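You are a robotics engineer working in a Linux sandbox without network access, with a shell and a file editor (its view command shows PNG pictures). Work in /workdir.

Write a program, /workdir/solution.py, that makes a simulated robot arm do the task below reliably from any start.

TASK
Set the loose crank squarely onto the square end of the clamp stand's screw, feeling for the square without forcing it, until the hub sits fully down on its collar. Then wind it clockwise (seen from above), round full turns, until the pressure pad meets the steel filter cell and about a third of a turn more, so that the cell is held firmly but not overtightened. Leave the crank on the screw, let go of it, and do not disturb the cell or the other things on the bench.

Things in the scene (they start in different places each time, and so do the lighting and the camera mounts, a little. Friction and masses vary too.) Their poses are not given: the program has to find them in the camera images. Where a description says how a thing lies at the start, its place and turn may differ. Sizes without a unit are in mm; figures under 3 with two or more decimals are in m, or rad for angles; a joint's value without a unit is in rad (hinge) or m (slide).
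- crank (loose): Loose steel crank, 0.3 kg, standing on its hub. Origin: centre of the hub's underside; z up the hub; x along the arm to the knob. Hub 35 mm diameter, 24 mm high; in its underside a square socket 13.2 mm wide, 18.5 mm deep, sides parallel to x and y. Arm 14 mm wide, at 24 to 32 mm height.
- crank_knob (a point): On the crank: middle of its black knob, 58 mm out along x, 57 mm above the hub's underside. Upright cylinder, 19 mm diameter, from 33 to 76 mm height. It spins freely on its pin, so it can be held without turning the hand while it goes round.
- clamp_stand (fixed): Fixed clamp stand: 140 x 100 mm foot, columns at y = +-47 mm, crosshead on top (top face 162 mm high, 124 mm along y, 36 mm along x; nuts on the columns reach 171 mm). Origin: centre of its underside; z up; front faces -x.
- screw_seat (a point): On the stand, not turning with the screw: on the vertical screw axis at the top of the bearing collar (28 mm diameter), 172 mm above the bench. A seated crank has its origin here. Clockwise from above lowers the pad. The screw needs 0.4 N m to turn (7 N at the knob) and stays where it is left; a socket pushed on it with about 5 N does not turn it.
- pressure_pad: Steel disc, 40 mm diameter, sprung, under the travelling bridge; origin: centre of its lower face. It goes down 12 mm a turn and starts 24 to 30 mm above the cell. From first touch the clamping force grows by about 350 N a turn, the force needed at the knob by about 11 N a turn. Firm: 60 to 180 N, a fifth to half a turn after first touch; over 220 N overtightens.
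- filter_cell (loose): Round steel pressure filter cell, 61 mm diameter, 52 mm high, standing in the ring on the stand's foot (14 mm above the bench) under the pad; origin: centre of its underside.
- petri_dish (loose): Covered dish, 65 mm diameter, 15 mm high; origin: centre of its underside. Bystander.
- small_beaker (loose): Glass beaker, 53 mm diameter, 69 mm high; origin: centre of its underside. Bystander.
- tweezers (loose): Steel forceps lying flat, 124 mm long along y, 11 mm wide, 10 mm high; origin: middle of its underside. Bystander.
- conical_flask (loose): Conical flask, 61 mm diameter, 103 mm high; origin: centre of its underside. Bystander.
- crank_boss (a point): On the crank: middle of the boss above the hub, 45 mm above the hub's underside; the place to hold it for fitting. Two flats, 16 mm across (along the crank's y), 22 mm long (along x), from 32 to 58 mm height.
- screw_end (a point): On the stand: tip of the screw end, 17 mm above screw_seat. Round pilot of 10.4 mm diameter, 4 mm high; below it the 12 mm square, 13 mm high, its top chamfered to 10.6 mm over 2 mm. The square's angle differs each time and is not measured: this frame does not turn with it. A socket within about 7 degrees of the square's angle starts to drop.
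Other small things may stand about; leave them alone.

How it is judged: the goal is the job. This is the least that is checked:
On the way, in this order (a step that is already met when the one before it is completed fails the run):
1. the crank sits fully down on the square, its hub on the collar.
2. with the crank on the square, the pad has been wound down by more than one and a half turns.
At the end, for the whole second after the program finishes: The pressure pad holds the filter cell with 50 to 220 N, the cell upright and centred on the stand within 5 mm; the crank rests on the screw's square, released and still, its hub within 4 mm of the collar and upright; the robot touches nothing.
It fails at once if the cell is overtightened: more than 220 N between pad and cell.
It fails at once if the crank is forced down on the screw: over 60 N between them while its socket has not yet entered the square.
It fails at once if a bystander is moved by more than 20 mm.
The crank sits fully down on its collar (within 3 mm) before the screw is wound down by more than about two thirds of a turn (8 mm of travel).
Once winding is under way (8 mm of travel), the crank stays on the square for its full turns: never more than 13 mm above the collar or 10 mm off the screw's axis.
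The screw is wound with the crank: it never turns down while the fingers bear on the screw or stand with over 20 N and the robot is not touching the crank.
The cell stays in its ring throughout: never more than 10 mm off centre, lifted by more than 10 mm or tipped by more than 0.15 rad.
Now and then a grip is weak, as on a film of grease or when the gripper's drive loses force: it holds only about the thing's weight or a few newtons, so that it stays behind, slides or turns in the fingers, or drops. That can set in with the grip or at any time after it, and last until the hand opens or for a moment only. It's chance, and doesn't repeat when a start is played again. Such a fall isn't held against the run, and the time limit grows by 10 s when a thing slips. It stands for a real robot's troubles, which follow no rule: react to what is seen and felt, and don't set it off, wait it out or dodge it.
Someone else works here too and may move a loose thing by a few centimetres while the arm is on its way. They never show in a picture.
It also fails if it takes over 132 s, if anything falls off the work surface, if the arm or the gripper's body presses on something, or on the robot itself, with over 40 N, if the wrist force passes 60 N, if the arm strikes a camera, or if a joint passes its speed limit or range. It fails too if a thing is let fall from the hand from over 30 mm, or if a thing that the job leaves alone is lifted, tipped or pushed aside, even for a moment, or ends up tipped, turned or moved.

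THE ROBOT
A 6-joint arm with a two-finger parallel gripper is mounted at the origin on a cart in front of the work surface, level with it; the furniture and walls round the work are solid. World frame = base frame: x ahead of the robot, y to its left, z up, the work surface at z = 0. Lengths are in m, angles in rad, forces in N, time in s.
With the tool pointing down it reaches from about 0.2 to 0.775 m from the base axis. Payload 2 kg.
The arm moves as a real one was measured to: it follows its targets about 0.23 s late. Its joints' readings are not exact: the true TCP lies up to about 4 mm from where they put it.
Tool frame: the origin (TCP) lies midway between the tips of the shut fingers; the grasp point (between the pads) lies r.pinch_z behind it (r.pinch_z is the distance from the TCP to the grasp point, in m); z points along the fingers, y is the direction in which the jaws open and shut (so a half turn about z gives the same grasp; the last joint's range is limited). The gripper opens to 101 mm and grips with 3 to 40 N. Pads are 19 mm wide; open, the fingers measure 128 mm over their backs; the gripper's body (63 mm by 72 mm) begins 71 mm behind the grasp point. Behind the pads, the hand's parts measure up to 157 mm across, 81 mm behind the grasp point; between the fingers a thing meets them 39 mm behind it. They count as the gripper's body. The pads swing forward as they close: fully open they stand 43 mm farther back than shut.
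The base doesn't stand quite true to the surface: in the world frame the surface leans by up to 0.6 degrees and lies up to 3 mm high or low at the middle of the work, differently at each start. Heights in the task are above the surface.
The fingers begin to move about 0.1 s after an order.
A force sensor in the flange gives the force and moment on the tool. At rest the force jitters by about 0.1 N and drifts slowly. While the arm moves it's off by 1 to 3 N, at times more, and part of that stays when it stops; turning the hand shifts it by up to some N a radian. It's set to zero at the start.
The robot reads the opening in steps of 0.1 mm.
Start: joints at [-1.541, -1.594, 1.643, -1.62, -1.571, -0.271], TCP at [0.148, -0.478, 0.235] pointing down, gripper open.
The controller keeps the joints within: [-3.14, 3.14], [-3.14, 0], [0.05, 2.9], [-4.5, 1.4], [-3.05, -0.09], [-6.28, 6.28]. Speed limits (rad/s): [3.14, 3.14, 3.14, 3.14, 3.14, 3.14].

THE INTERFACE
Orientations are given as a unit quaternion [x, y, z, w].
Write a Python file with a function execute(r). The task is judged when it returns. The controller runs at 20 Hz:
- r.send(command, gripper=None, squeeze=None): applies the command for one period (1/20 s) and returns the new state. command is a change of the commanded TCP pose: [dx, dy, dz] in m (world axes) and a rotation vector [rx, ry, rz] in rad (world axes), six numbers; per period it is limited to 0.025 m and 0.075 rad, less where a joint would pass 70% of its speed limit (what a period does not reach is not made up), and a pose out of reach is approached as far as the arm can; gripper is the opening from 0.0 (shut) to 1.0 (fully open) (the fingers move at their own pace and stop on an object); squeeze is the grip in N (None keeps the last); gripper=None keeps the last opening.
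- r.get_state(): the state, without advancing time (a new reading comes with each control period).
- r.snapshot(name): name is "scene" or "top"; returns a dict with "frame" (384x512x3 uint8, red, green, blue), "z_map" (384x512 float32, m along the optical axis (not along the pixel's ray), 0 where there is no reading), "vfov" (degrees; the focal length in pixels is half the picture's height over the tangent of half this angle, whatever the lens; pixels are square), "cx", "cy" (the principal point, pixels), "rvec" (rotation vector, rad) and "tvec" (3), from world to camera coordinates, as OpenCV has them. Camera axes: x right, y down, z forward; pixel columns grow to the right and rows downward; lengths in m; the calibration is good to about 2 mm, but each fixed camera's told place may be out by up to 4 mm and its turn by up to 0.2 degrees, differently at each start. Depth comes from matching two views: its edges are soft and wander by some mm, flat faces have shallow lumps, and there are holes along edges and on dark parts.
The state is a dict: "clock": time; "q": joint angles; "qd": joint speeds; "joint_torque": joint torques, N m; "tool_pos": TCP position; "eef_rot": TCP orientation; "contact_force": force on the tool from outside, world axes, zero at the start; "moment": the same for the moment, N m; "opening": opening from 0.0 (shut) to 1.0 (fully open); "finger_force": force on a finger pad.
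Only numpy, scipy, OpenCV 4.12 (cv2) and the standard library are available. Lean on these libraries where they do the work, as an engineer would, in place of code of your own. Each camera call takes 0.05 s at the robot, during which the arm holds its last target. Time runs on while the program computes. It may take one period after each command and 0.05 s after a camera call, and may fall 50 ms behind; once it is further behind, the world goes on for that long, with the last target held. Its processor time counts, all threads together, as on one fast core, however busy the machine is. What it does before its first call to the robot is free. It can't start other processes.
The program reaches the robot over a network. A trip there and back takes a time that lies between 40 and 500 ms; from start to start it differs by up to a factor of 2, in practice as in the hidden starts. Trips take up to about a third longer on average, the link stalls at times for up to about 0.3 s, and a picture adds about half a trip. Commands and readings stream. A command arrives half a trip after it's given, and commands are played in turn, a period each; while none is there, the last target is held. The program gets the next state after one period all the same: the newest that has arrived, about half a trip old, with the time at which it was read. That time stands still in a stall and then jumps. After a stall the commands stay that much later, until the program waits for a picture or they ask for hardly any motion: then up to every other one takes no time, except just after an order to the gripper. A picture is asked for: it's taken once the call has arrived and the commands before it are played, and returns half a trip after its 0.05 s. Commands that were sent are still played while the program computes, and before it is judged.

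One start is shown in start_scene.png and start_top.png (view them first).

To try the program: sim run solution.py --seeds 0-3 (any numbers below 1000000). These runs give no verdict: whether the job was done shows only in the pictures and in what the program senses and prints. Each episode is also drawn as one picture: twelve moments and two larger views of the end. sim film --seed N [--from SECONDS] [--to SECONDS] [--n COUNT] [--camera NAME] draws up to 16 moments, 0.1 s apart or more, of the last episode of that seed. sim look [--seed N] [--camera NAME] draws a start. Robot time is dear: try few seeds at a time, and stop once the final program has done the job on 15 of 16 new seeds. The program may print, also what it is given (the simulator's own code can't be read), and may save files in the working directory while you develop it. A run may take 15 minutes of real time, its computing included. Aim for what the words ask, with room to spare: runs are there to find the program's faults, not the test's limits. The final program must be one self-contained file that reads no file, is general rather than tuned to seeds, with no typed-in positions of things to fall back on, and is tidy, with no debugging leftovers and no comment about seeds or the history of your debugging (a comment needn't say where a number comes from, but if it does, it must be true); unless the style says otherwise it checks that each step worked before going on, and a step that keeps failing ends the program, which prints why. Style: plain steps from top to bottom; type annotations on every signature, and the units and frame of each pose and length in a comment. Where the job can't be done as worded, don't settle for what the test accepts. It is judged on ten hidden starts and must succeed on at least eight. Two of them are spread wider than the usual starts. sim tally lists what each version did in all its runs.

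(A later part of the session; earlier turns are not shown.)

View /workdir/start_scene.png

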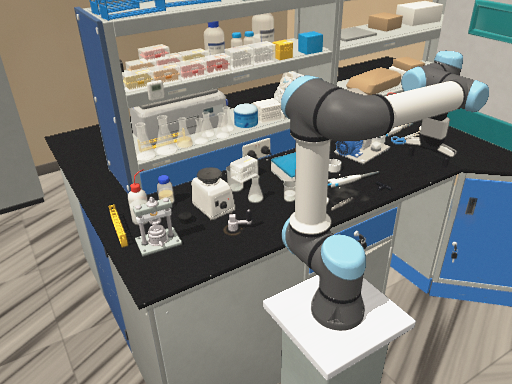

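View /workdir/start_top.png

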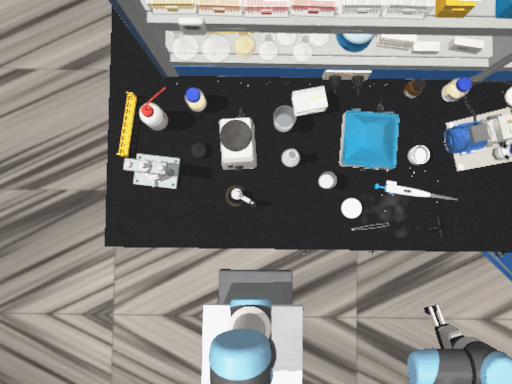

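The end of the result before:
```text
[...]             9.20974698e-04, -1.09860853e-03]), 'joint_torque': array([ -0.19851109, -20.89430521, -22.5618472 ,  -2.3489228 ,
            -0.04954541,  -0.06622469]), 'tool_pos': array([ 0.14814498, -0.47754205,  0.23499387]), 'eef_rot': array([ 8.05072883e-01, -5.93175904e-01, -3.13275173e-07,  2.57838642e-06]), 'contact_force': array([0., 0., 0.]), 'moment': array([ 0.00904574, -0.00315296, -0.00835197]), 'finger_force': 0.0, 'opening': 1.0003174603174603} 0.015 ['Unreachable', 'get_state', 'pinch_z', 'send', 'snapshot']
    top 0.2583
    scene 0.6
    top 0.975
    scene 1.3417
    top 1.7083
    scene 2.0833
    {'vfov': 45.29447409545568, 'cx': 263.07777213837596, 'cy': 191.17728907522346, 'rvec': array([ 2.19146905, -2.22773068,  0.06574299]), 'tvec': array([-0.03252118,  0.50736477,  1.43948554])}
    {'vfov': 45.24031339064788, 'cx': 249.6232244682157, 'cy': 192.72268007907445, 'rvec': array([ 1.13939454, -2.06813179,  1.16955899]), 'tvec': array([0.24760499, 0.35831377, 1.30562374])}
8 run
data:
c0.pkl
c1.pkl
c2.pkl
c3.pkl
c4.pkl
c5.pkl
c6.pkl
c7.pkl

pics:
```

```bash
cd /workdir; cat > v.py <<'E'
import pickle,numpy as np,cv2
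D=[pickle.load(open(f'data/c{k}.pkl','rb')) for k in range(8)]
def cloud(s):
    f=192/np.tan(np.radians(s['vfov'])/2); v,u=np.mgrid[:384,:512]; z=s['z_map']
    P=np.dstack([(u-s['cx'])/f*z,(v-s['cy'])/f*z,z]); R=cv2.Rodrigues(s['rvec'])[0]
    W=(P-s['tvec'])@R; W[z==0]=np.nan; return W
if __name__=='__main__':
  for n in('top','scene'):
    cv2.imwrite(f'all_{n}.png',np.vstack([np.hstack([D[i*2+j][n][0]['frame'][...,::-1] for j in range(2)]) for i in range(4)]))
    s=D[0][n][0];print(-s['tvec']@cv2.Rodrigues(s['rvec'])[0])
  s=D[0]['top'][0];W=cloud(s)
  h=cv2.applyColorMap(np.uint8(np.clip(np.nan_to_num(W[...,2]+.02)/.22,0,1)*255),cv2.COLORMAP_JET);h[s['z_map']==0]=0
  a=np.vstack([s['frame'][80:250,90:400,::-1],h[80:250,90:400]])
  cv2.imwrite('z.png',cv2.resize(a,None,fx=4,fy=4,interpolation=cv2.INTER_NEAREST))
E
python3 v.py
```

View /workdir/all_top.png

View /workdir/z.png

View /workdir/all_scene.png

```text
[ 0.45052464 -0.00844073  1.46777513]
[-0.66826657  0.68647709  0.98092686]
```

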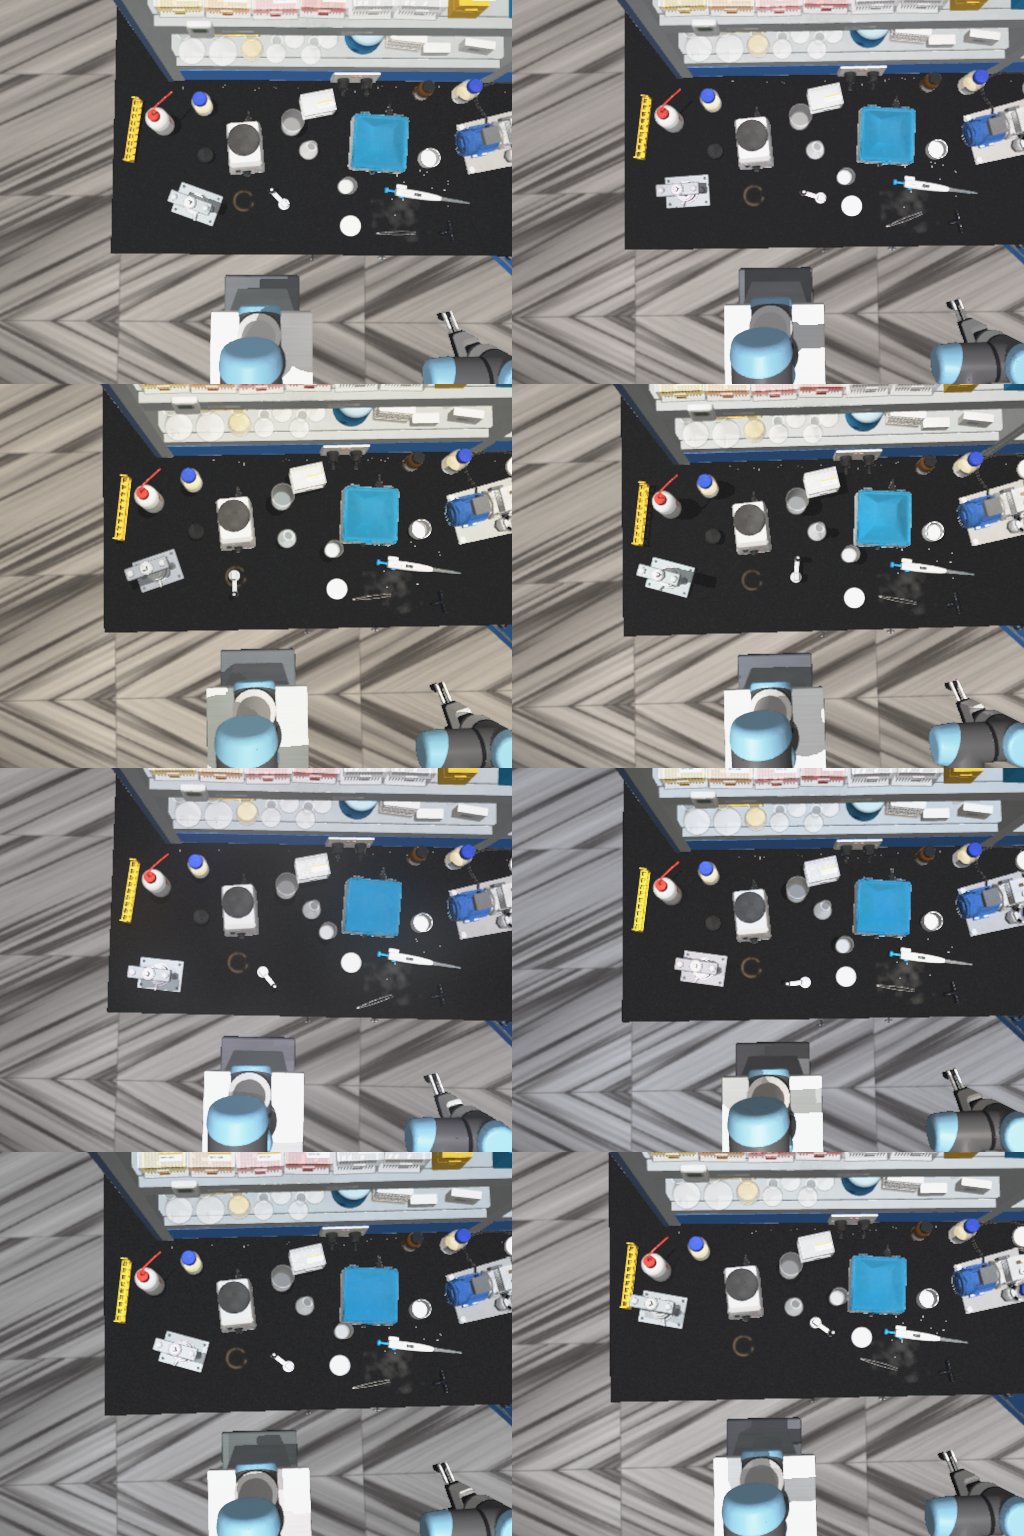

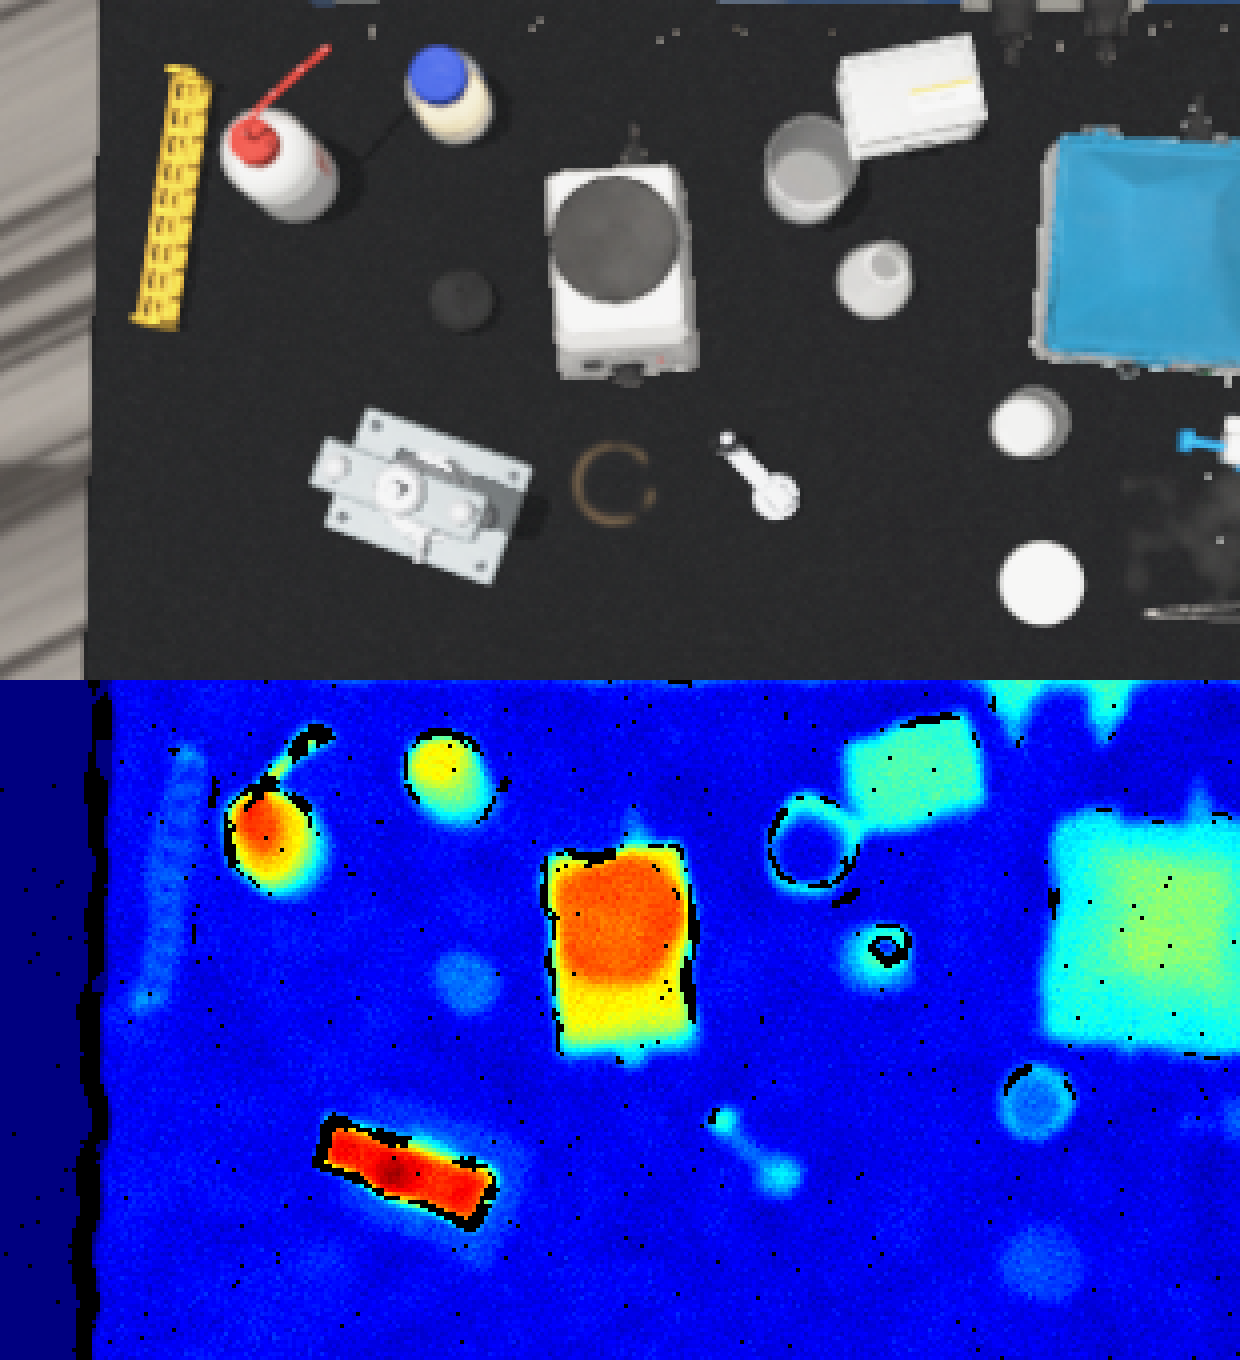

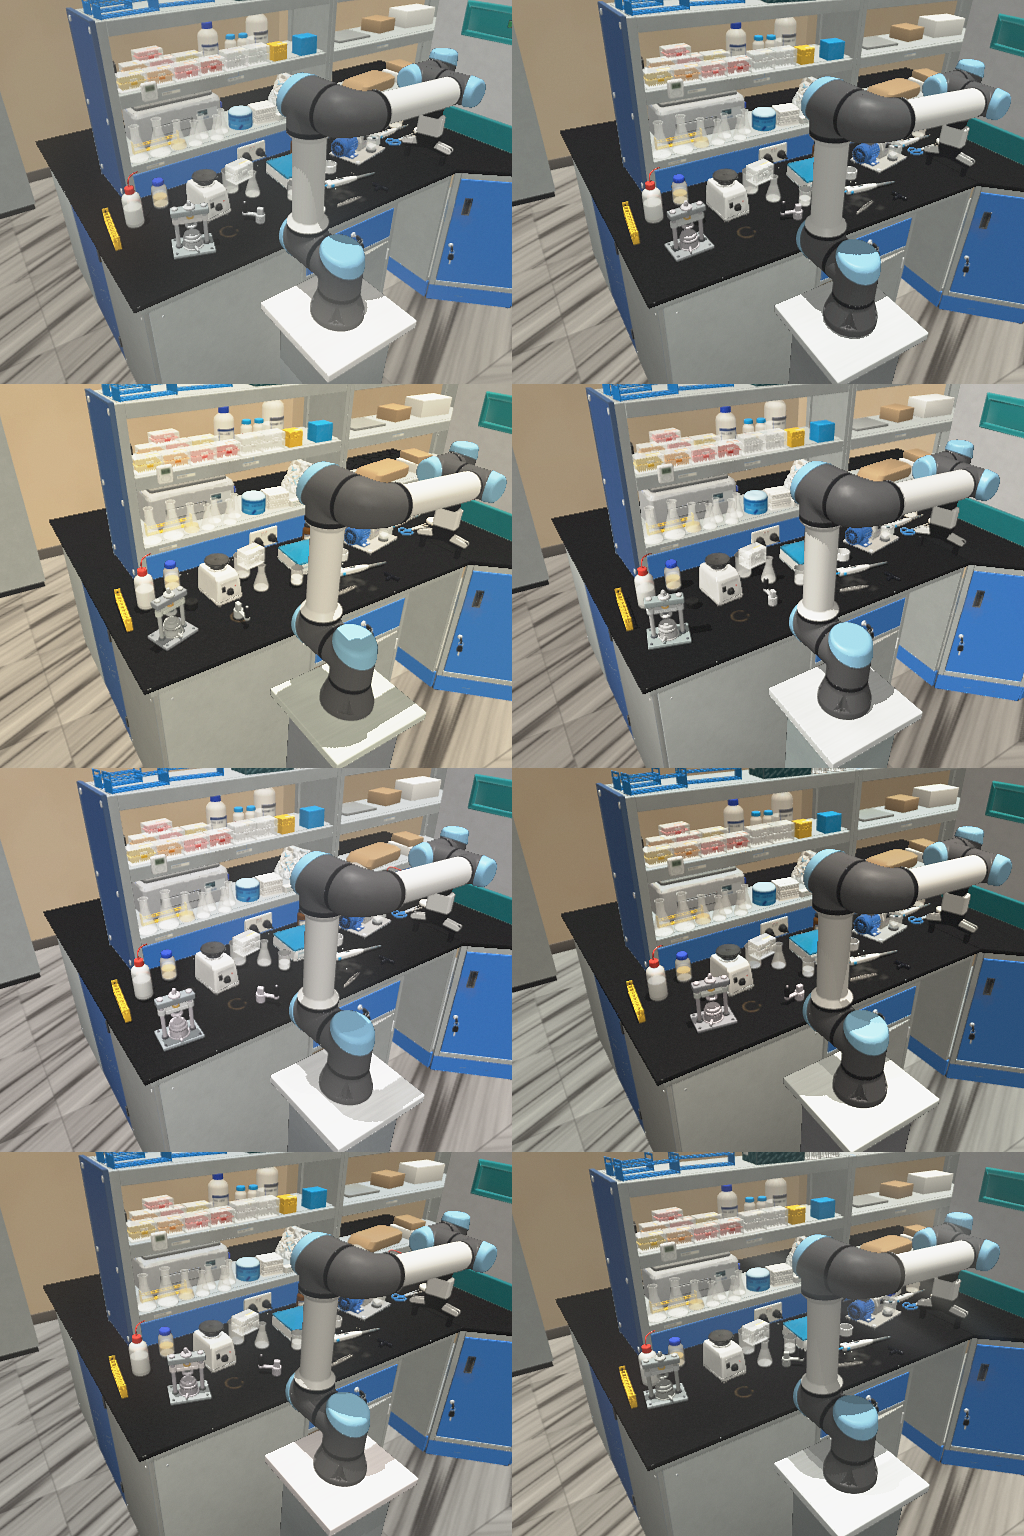

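```bash
cd /workdir; cat > v2.py <<'E'
from v import *
cr=[(280,200),(302,196),(234,196),(285,186),(266,208),(286,214),(282,210),(310,174)]
st=[(195,203),(170,191),(153,186),(154,193),(156,205),(188,200),(180,199),(148,157)]
def crop(img,c,h,f): return cv2.resize(img[c[1]-h:c[1]+h,c[0]-h:c[0]+h],None,fx=f,fy=f,interpolation=cv2.INTER_NEAREST)
for name,cs,h,f,zm in(('cr',cr,20,9,.09),('st',st,36,5,.2)):
  rows=[]
  for k in range(8):
    s=D[k]['top'][0];W=cloud(s)
    hh=cv2.applyColorMap(np.uint8(np.clip(np.nan_to_num(W[...,2]+.005)/zm,0,1)*255),cv2.COLORMAP_JET);hh[s['z_map']==0]=0
    rows.append(np.vstack([crop(s['frame'][...,::-1],cs[k],h,f),crop(hh,cs[k],h,f)]))
    print(name,W[cs[k][1],cs[k][0]])
  cv2.imwrite(name+'.png',np.vstack([np.hstack(rows[:4]),np.hstack(rows[4:])]))
a,b=D[0]['top'][:2]
print(np.std(a['frame'].astype(float)-b['frame']), np.nanstd((cloud(a)-cloud(b))[150:250,120:300,2]), np.nanstd(cloud(a)[225:245,130:330,2]))
E
python3 v2.py
```

View /workdir/cr.png

View /workdir/st.png

```text
cr [ 0.50340839 -0.0552509   0.03676259]
cr [ 0.49277252 -0.13615783  0.03306933]
cr [0.48516792 0.06870483 0.01734943]
cr [ 0.52883792 -0.08525369  0.02554466]
cr [ 0.45769178 -0.03455426  0.03759003]
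cr [ 0.44756464 -0.08962814  0.02788843]
cr [ 0.47752108 -0.08304609  0.01985978]
cr [ 0.55793238 -0.18885565  0.02124206]
st [0.48904295 0.18883913 0.17066034]
st [0.50661506 0.25079882 0.17152667]
st [0.51576609 0.28894042 0.16092213]
st [0.51037068 0.29640487 0.17361427]
st [0.45813672 0.2832693  0.16370201]
st [0.49097879 0.19658365 0.1715103 ]
st [0.51617079 0.2110434  0.16206633]
st [0.60315641 0.28662489 0.15369128]
0.9182346465781543 0.005434661901912705 0.0039945099303014125
```

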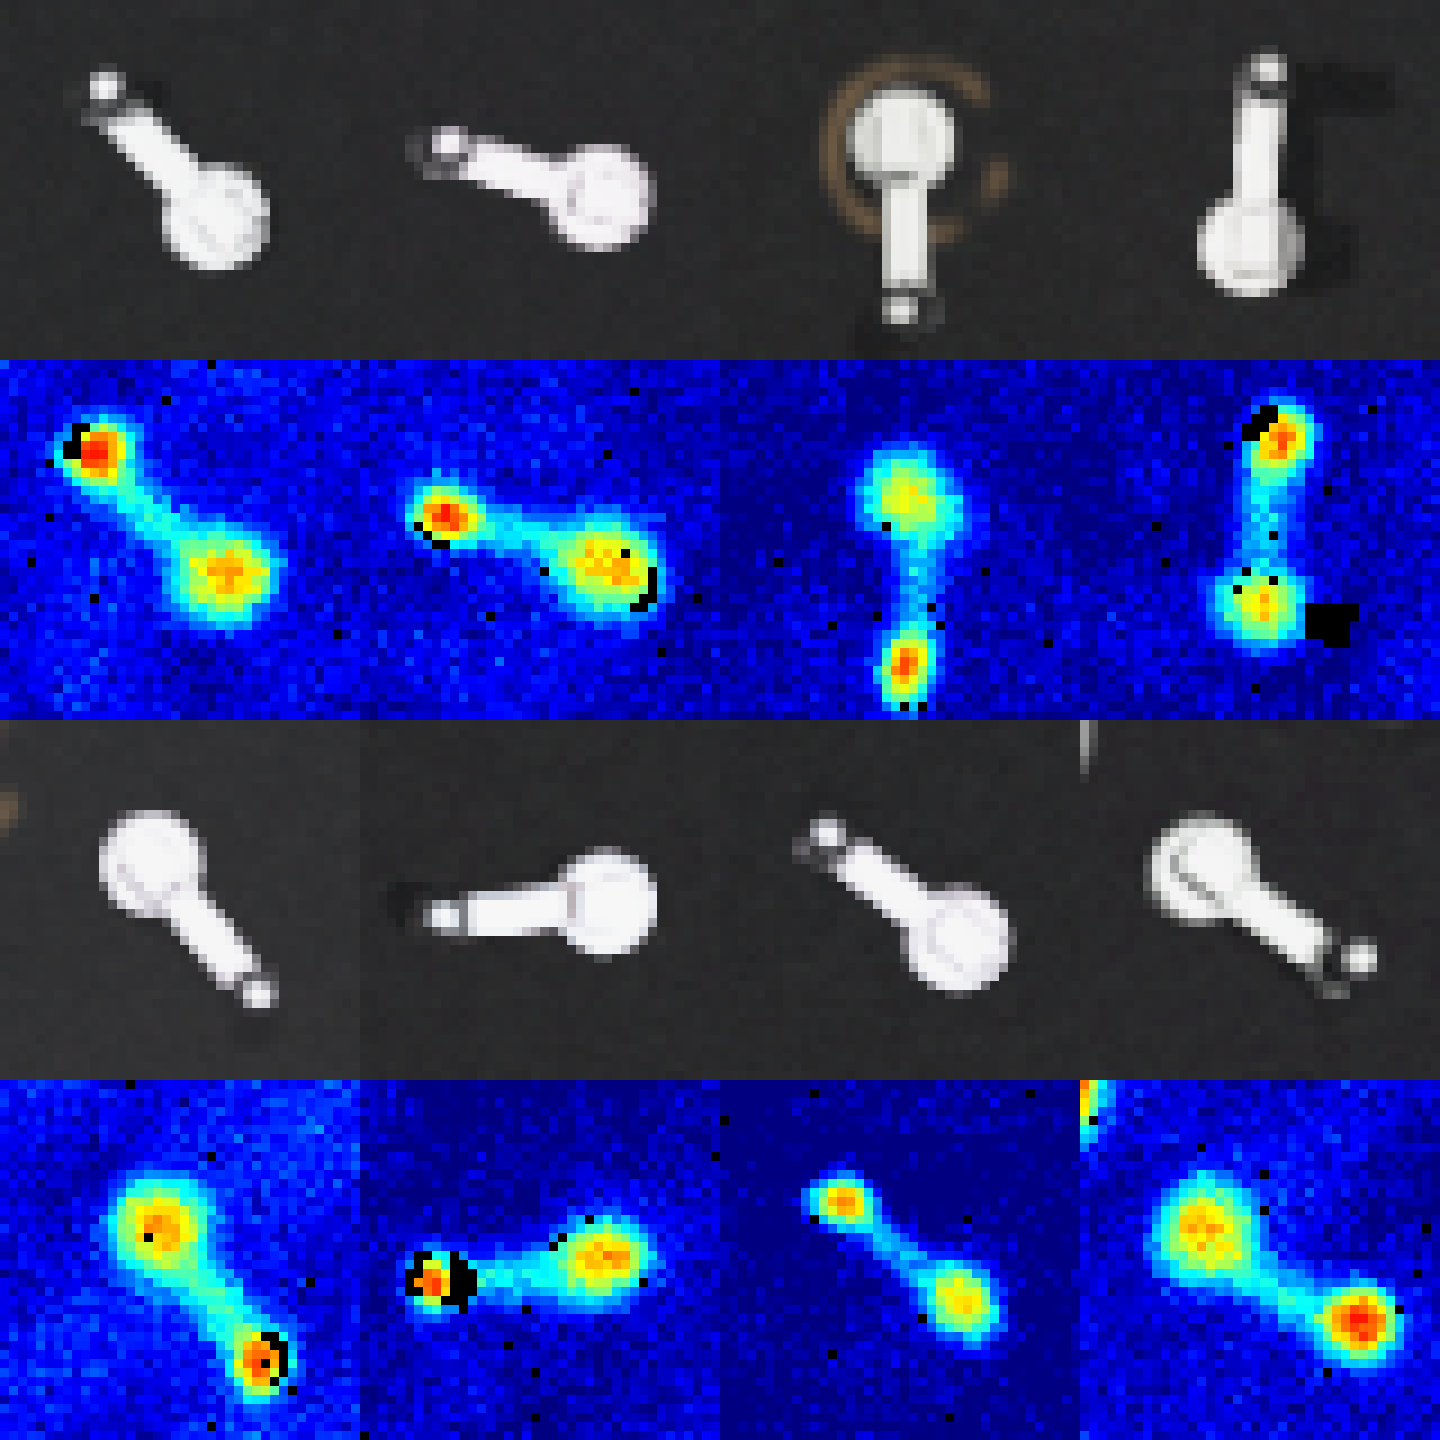

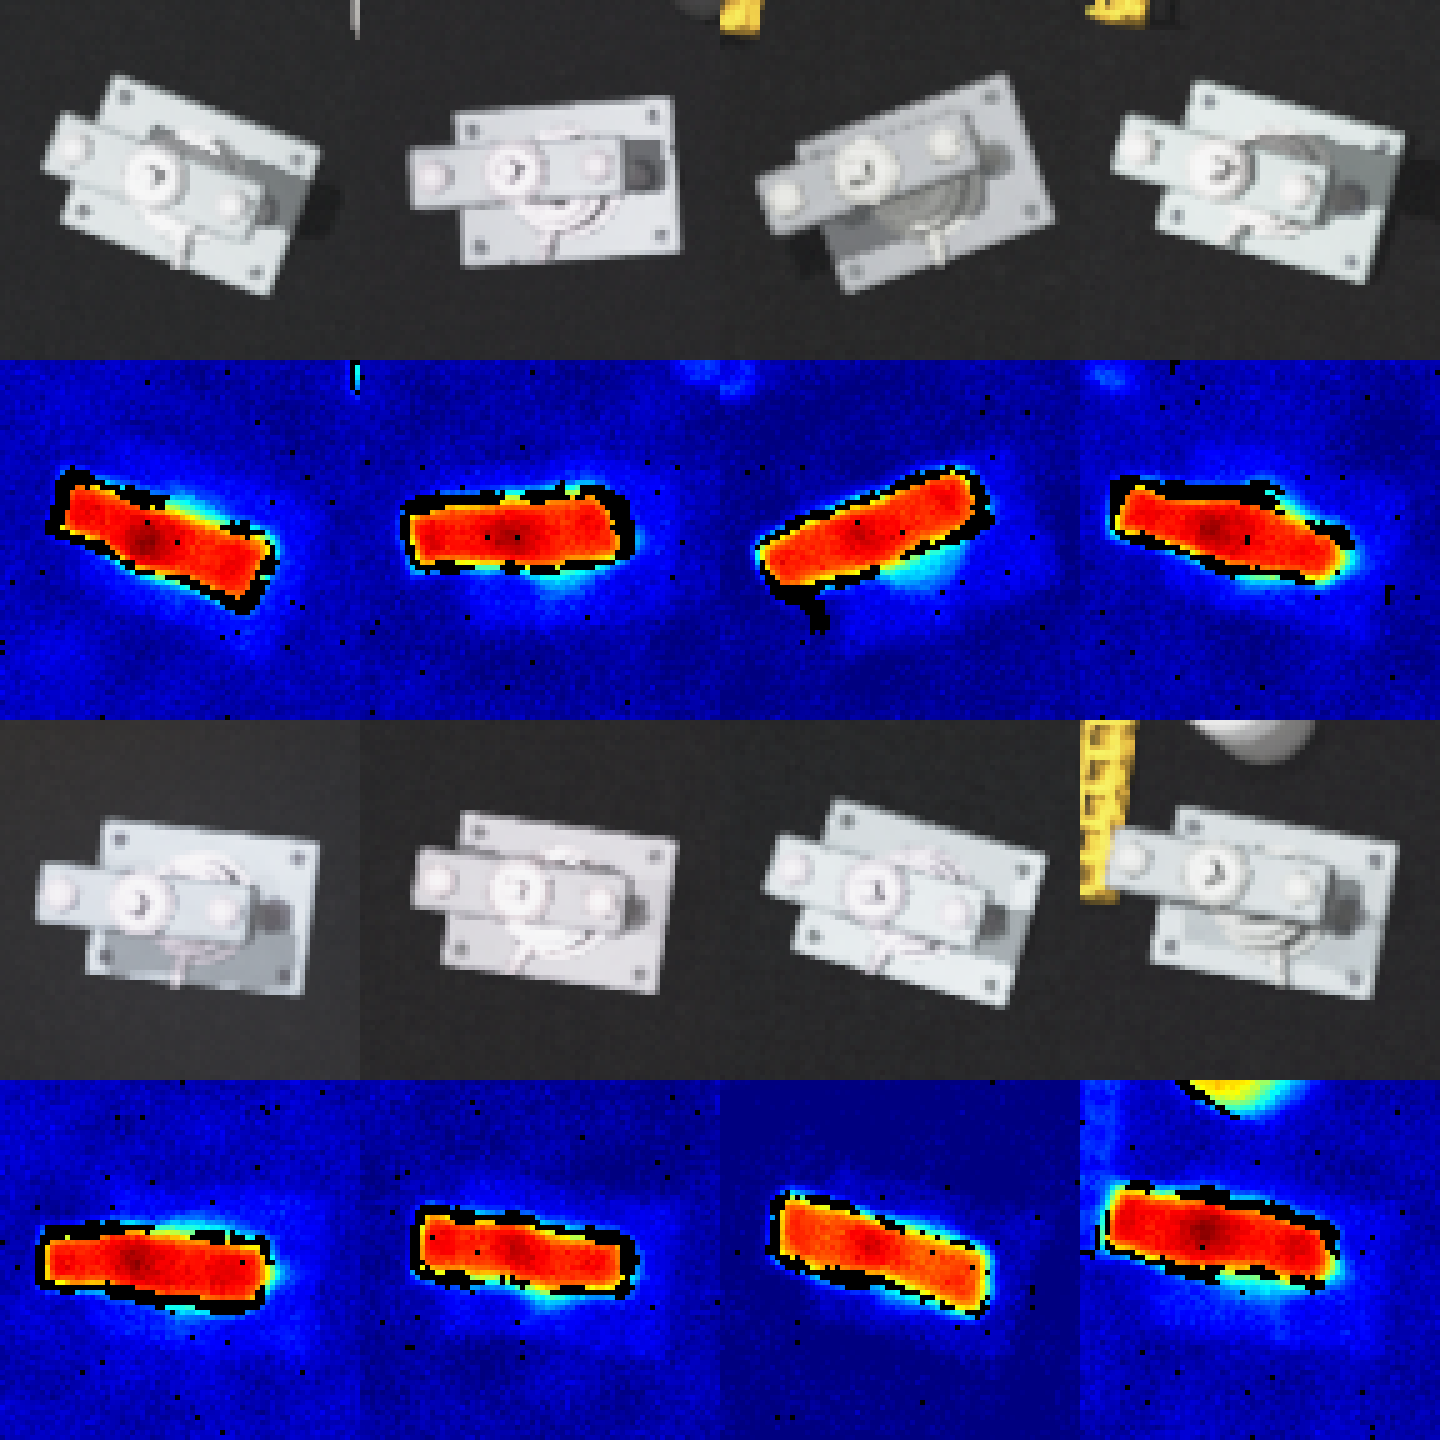

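```bash
cd /workdir; cat > per.py <<'E'
import cv2
import numpy as np
from scipy.optimize import least_squares
from scipy.spatial.transform import Rotation as Rot
cv2.setNumThreads(1)
Array=np.ndarray

class View:
    def __init__(self, shot):
        self.rot = cv2.Rodrigues(np.asarray(shot["rvec"], float))[0]
        self.shift = np.asarray(shot["tvec"], float)
        self.eye = -self.shift @ self.rot
        self.grey = shot["frame"].min(axis=2).astype(np.float32)
        self.depth = shot["z_map"]
        self.focal = self.grey.shape[0] / 2 / np.tan(np.radians(shot["vfov"]) / 2)
        self.centre = np.array([shot["cx"], shot["cy"]])
    def project(self, p):
        c = p @ self.rot.T + self.shift
        return c[..., :2] / c[..., 2:] * self.focal + self.centre
    def rays(self, px):
        xy = (px - self.centre) / self.focal
        return np.concatenate([xy, np.ones_like(xy[..., :1])], -1) @ self.rot
    def at_height(self, px, z):
        d = self.rays(px)
        return self.eye + d * ((z - self.eye[2]) / d[..., 2:])
    def cloud(self):
        v, u = np.indices(self.depth.shape)
        return self.eye + self.rays(np.dstack([u, v])) * np.where(self.depth > 0, self.depth, np.nan)[..., None]

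def bench_plane(view):
    p = view.cloud()[::3, ::3].reshape(-1, 3)
    p = p[(np.abs(p[:, 2]) < 0.02) & (view.grey[::3, ::3].ravel() < 80) & (np.hypot(p[:,0],p[:,1])>0.3)]
    a = np.c_[p[:, :2], np.ones(len(p))]
    return least_squares(lambda c: a @ c - p[:, 2], np.zeros(3), jac=lambda c:a, loss="soft_l1", f_scale=0.003).x

def cyl(x,y,d,z0,z1):
    t=np.linspace(0,2*np.pi,24,endpoint=False)
    return np.array([[x+d/2*np.cos(a),y+d/2*np.sin(a),z] for a in t for z in (z0,z1)])/1000
def box(x0,x1,w,z0,z1):
    return np.array([[x,y,z] for x in(x0,x1) for y in(-w/2,w/2) for z in(z0,z1)])/1000
CRANK=[(cyl(0,0,35,0,24),1),(cyl(0,0,35,24,32)[:0],1),(box(0,58,14,24,32),1),(cyl(58,0,16,24,32),1),(box(-11,11,16,32,58),1),(cyl(58,0,19,33,76),0),(cyl(58,0,10,76,78),1)]
CRANK.pop(1)
STAND=[(box(-50,50,140,5,10),1),(box(-18,18,124,146,162),1)]
def draw(view,parts,pos,rot,corner,size):
    S=8
    img=np.zeros((size*S,size*S),np.uint8)
    for pts,val in parts:
        px=(view.project(rot.apply(pts)+pos)-corner+0.5)*S-0.5
        cv2.fillConvexPoly(img,cv2.convexHull(np.int32(np.round(px*16))),255*val,cv2.LINE_AA,4)
    return cv2.resize(img,(size,size),interpolation=cv2.INTER_AREA)/np.float32(255)
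def coverage(view):
    dark=np.median(view.grey[view.grey<80])
    return np.clip((view.grey-dark)/np.maximum(cv2.dilate(view.grey,np.ones((3,3)))-dark,60),0,1)
def fit(view,parts,guess,plane,size,show=None):
    def pose(p): return np.array([p[0],p[1],plane@[p[0],p[1],1]]),Rot.from_rotvec([plane[1],-plane[0],0])*Rot.from_euler('z',p[2])
    pos,rot=pose(guess)
    mid=rot.apply(np.vstack([p for p,_ in parts]).mean(0))+pos
    corner=np.int32(view.project(mid))-size//2
    seen=coverage(view)[corner[1]:corner[1]+size,corner[0]:corner[0]+size]
    scale=np.array([.001,.001,.02]); p=np.array(guess)
    for blur in (1.5,.6):
        def res(d): return cv2.GaussianBlur(draw(view,parts,*pose(p+d*scale),corner,size)-seen,(0,0),blur).ravel()
        def jac(d): return np.array([res(d+e)-res(d-e) for e in np.eye(3)*.5]).T
        s=least_squares(res,np.zeros(3),jac,loss='soft_l1',f_scale=.2,max_nfev=10,xtol=1e-2)
        p=p+s.x*scale
    m=draw(view,parts,*pose(p),corner,size)
    if show is not None: show.append(np.dstack([m,seen,seen]))
    return p,np.abs(m-seen).sum()/m.sum()
CELL=.003; X0,Y0,NX,NY=.25,-.6,190,400
def maps(view,plane,z):
    gx,gy=np.meshgrid(X0+CELL*np.arange(NX),Y0+CELL*np.arange(NY))
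    px=view.project(np.dstack([gx,gy,plane[0]*gx+plane[1]*gy+plane[2]+z])).astype(np.float32)
    c=view.cloud(); h=c[...,2]-c[...,:2]@plane[:2]-plane[2]
    hole=np.isnan(h); h=np.nan_to_num(h).astype(np.float32)
    w=cv2.GaussianBlur(np.float32(~hole),(0,0),1.5)
    h=np.where(hole,cv2.GaussianBlur(h,(0,0),1.5)/np.maximum(w,1e-3),h)
    return [cv2.remap(a,px,None,cv2.INTER_LINEAR) for a in (coverage(view).astype(np.float32),h)]
def plan(parts,yaw,half):
    b=np.zeros((2*half+1,)*2,np.float32);h=b.copy()
    for pts,val in parts:
        hull=cv2.convexHull(np.int32((Rot.from_euler('z',yaw).apply(pts)[:,:2]/CELL+half)*16))
        cv2.fillConvexPoly(b,hull,val,8,4);cv2.fillConvexPoly(h,hull,pts[:,2].max(),8,4)
    return b,h
def search(view,plane,parts,z,half,yaws,wb,hs):
    B,H=maps(view,plane,z); out=[]
    for yaw in yaws:
        b,h=plan(parts,yaw,half)
        mask=cv2.dilate(np.float32(h>0),cv2.getStructuringElement(cv2.MORPH_ELLIPSE,(7,7)))
        h=cv2.GaussianBlur(h,(0,0),1.3)
        c=(wb*cv2.matchTemplate(B,b,cv2.TM_SQDIFF,mask=mask)+cv2.matchTemplate(H,h,cv2.TM_SQDIFF,mask=mask)/hs**2)/mask.sum()
        v,_,loc,_=cv2.minMaxLoc(c)
        c2=c.copy();cv2.circle(c2,loc,25,9,-1)
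        out.append((v,X0+CELL*(loc[0]+half),Y0+CELL*(loc[1]+half),yaw,c2.min()))
    return min(out),min(o[4] for o in out)
if __name__=='__main__':
    import pickle,time
    sc=[];ss=[]
    for k in range(8):
        d=pickle.load(open(f'data/c{k}.pkl','rb'))
        for i in range(2):
            t=time.time()
            v=View(d['top'][i]);pl=bench_plane(v)
            c=search(v,pl,CRANK,.035,28,np.radians(np.arange(0,360,12)),1,.04)
            s=search(v,pl,[(box(-18,18,124,146,162),1)],.162,26,np.radians(np.arange(-90,90,10)),0,.15);t1=time.time()
            pc,ec=fit(v,CRANK,c[0][1:4],pl,44,sc if i else None);ps,es=fit(v,STAND,s[0][1:4],pl,80,ss if i else None)
            np.set_printoptions(precision=4,suppress=True,linewidth=200)
            print(k,pl,'|',round(c[0][0],3),round(c[1],3),pc,round(ec,2),'|',round(s[0][0],3),round(s[1],3),ps,round(es,2),round(t1-t,2),round(time.time()-t1,2))
    a=[cv2.resize(x,(352,352),interpolation=cv2.INTER_NEAREST) for x in sc+ss]
    cv2.imwrite('fit.png',255*np.vstack([np.hstack(a[i:i+4]) for i in range(0,16,4)]))
E
OMP_NUM_THREADS=1 python3 per.py
```

View /workdir/fit.png

```text
0 [0.0017 0.0053 0.0037] | 0.108 0.414 [ 0.4922 -0.0668  0.7637] 0.29 | 0.022 0.166 [ 0.4919  0.2072 -0.3422] 0.18 0.55 0.04
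0 [0.0017 0.0052 0.0035] | 0.119 0.415 [ 0.4922 -0.0668  0.7639] 0.29 | 0.024 0.165 [ 0.4919  0.2072 -0.3427] 0.17 0.55 0.04
1 [ 0.0105  0.0003 -0.0027] | 0.091 0.378 [ 0.4887 -0.1562  1.2686] 0.28 | 0.027 0.162 [0.5152 0.2682 0.058 ] 0.18 0.54 0.04
1 [ 0.0095 -0.     -0.002 ] | 0.1 0.385 [ 0.4886 -0.1562  1.2693] 0.28 | 0.021 0.165 [0.5152 0.2682 0.0588] 0.18 0.54 0.04
2 [-0.0066  0.0016  0.0017] | 0.126 0.374 [0.5005 0.0692 3.1734] 0.4 | 0.02 0.165 [0.521  0.3096 0.3129] 0.19 0.55 0.04
2 [-0.0069  0.0014  0.0019] | 0.13 0.392 [0.5004 0.0692 3.1735] 0.4 | 0.024 0.162 [0.521  0.3096 0.313 ] 0.19 0.55 0.04
3 [ 0.0046  0.0086 -0.002 ] | 0.133 0.39 [ 0.5084 -0.0797  6.1886] 0.23 | 0.048 0.164 [ 0.5201  0.325  -0.2883] 0.21 0.55 0.04
3 [ 0.0038  0.0084 -0.0015] | 0.149 0.41 [ 0.5084 -0.0797 -0.095 ] 0.24 | 0.043 0.166 [ 0.5201  0.325  -0.2885] 0.21 0.54 0.04
4 [-0.0039  0.      0.0082] | 0.111 0.399 [ 0.4716 -0.0226  3.8489] 0.15 | 0.029 0.166 [ 0.4564  0.3055 -0.09  ] 0.18 0.59 0.04
4 [-0.0033 -0.0001  0.0076] | 0.11 0.405 [ 0.4717 -0.0226  3.848 ] 0.16 | 0.033 0.167 [ 0.4564  0.3056 -0.0901] 0.18 0.6 0.04
5 [ 0.0001  0.0081 -0.0006] | 0.088 0.416 [ 0.4476 -0.1114  1.6484] 0.24 | 0.016 0.161 [ 0.4983  0.2128 -0.1532] 0.16 0.59 0.05
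5 [-0.0005  0.0085 -0.0003] | 0.087 0.44 [ 0.4476 -0.1114  1.6484] 0.25 | 0.014 0.162 [ 0.4983  0.2128 -0.153 ] 0.18 0.6 0.04
6 [-0.0049 -0.0016 -0.0032] | 0.129 0.44 [ 0.4646 -0.1016  0.9046] 0.23 | 0.014 0.158 [ 0.5222  0.2274 -0.2991] 0.12 0.62 0.04
6 [-0.0058 -0.0017 -0.0025] | 0.119 0.424 [ 0.4645 -0.1016  0.9049] 0.23 | 0.026 0.151 [ 0.5221  0.2273 -0.2989] 0.12 0.58 0.04
7 [ 0.0105  0.0083 -0.0035] | 0.126 0.384 [ 0.571  -0.168   4.0438] 0.33 | 0.019 0.164 [ 0.6197  0.3118 -0.1912] 0.46 0.59 0.05
7 [ 0.0105  0.0086 -0.0034] | 0.112 0.413 [ 0.571  -0.1679  4.0442] 0.26 | 0.016 0.168 [ 0.6197  0.3118 -0.1912] 0.46 0.56 0.04
[ WARN:0@10.116] global loadsave.cpp:1063 imwrite_ Unsupported depth image for selected encoder is fallbacked to CV_8U.
```

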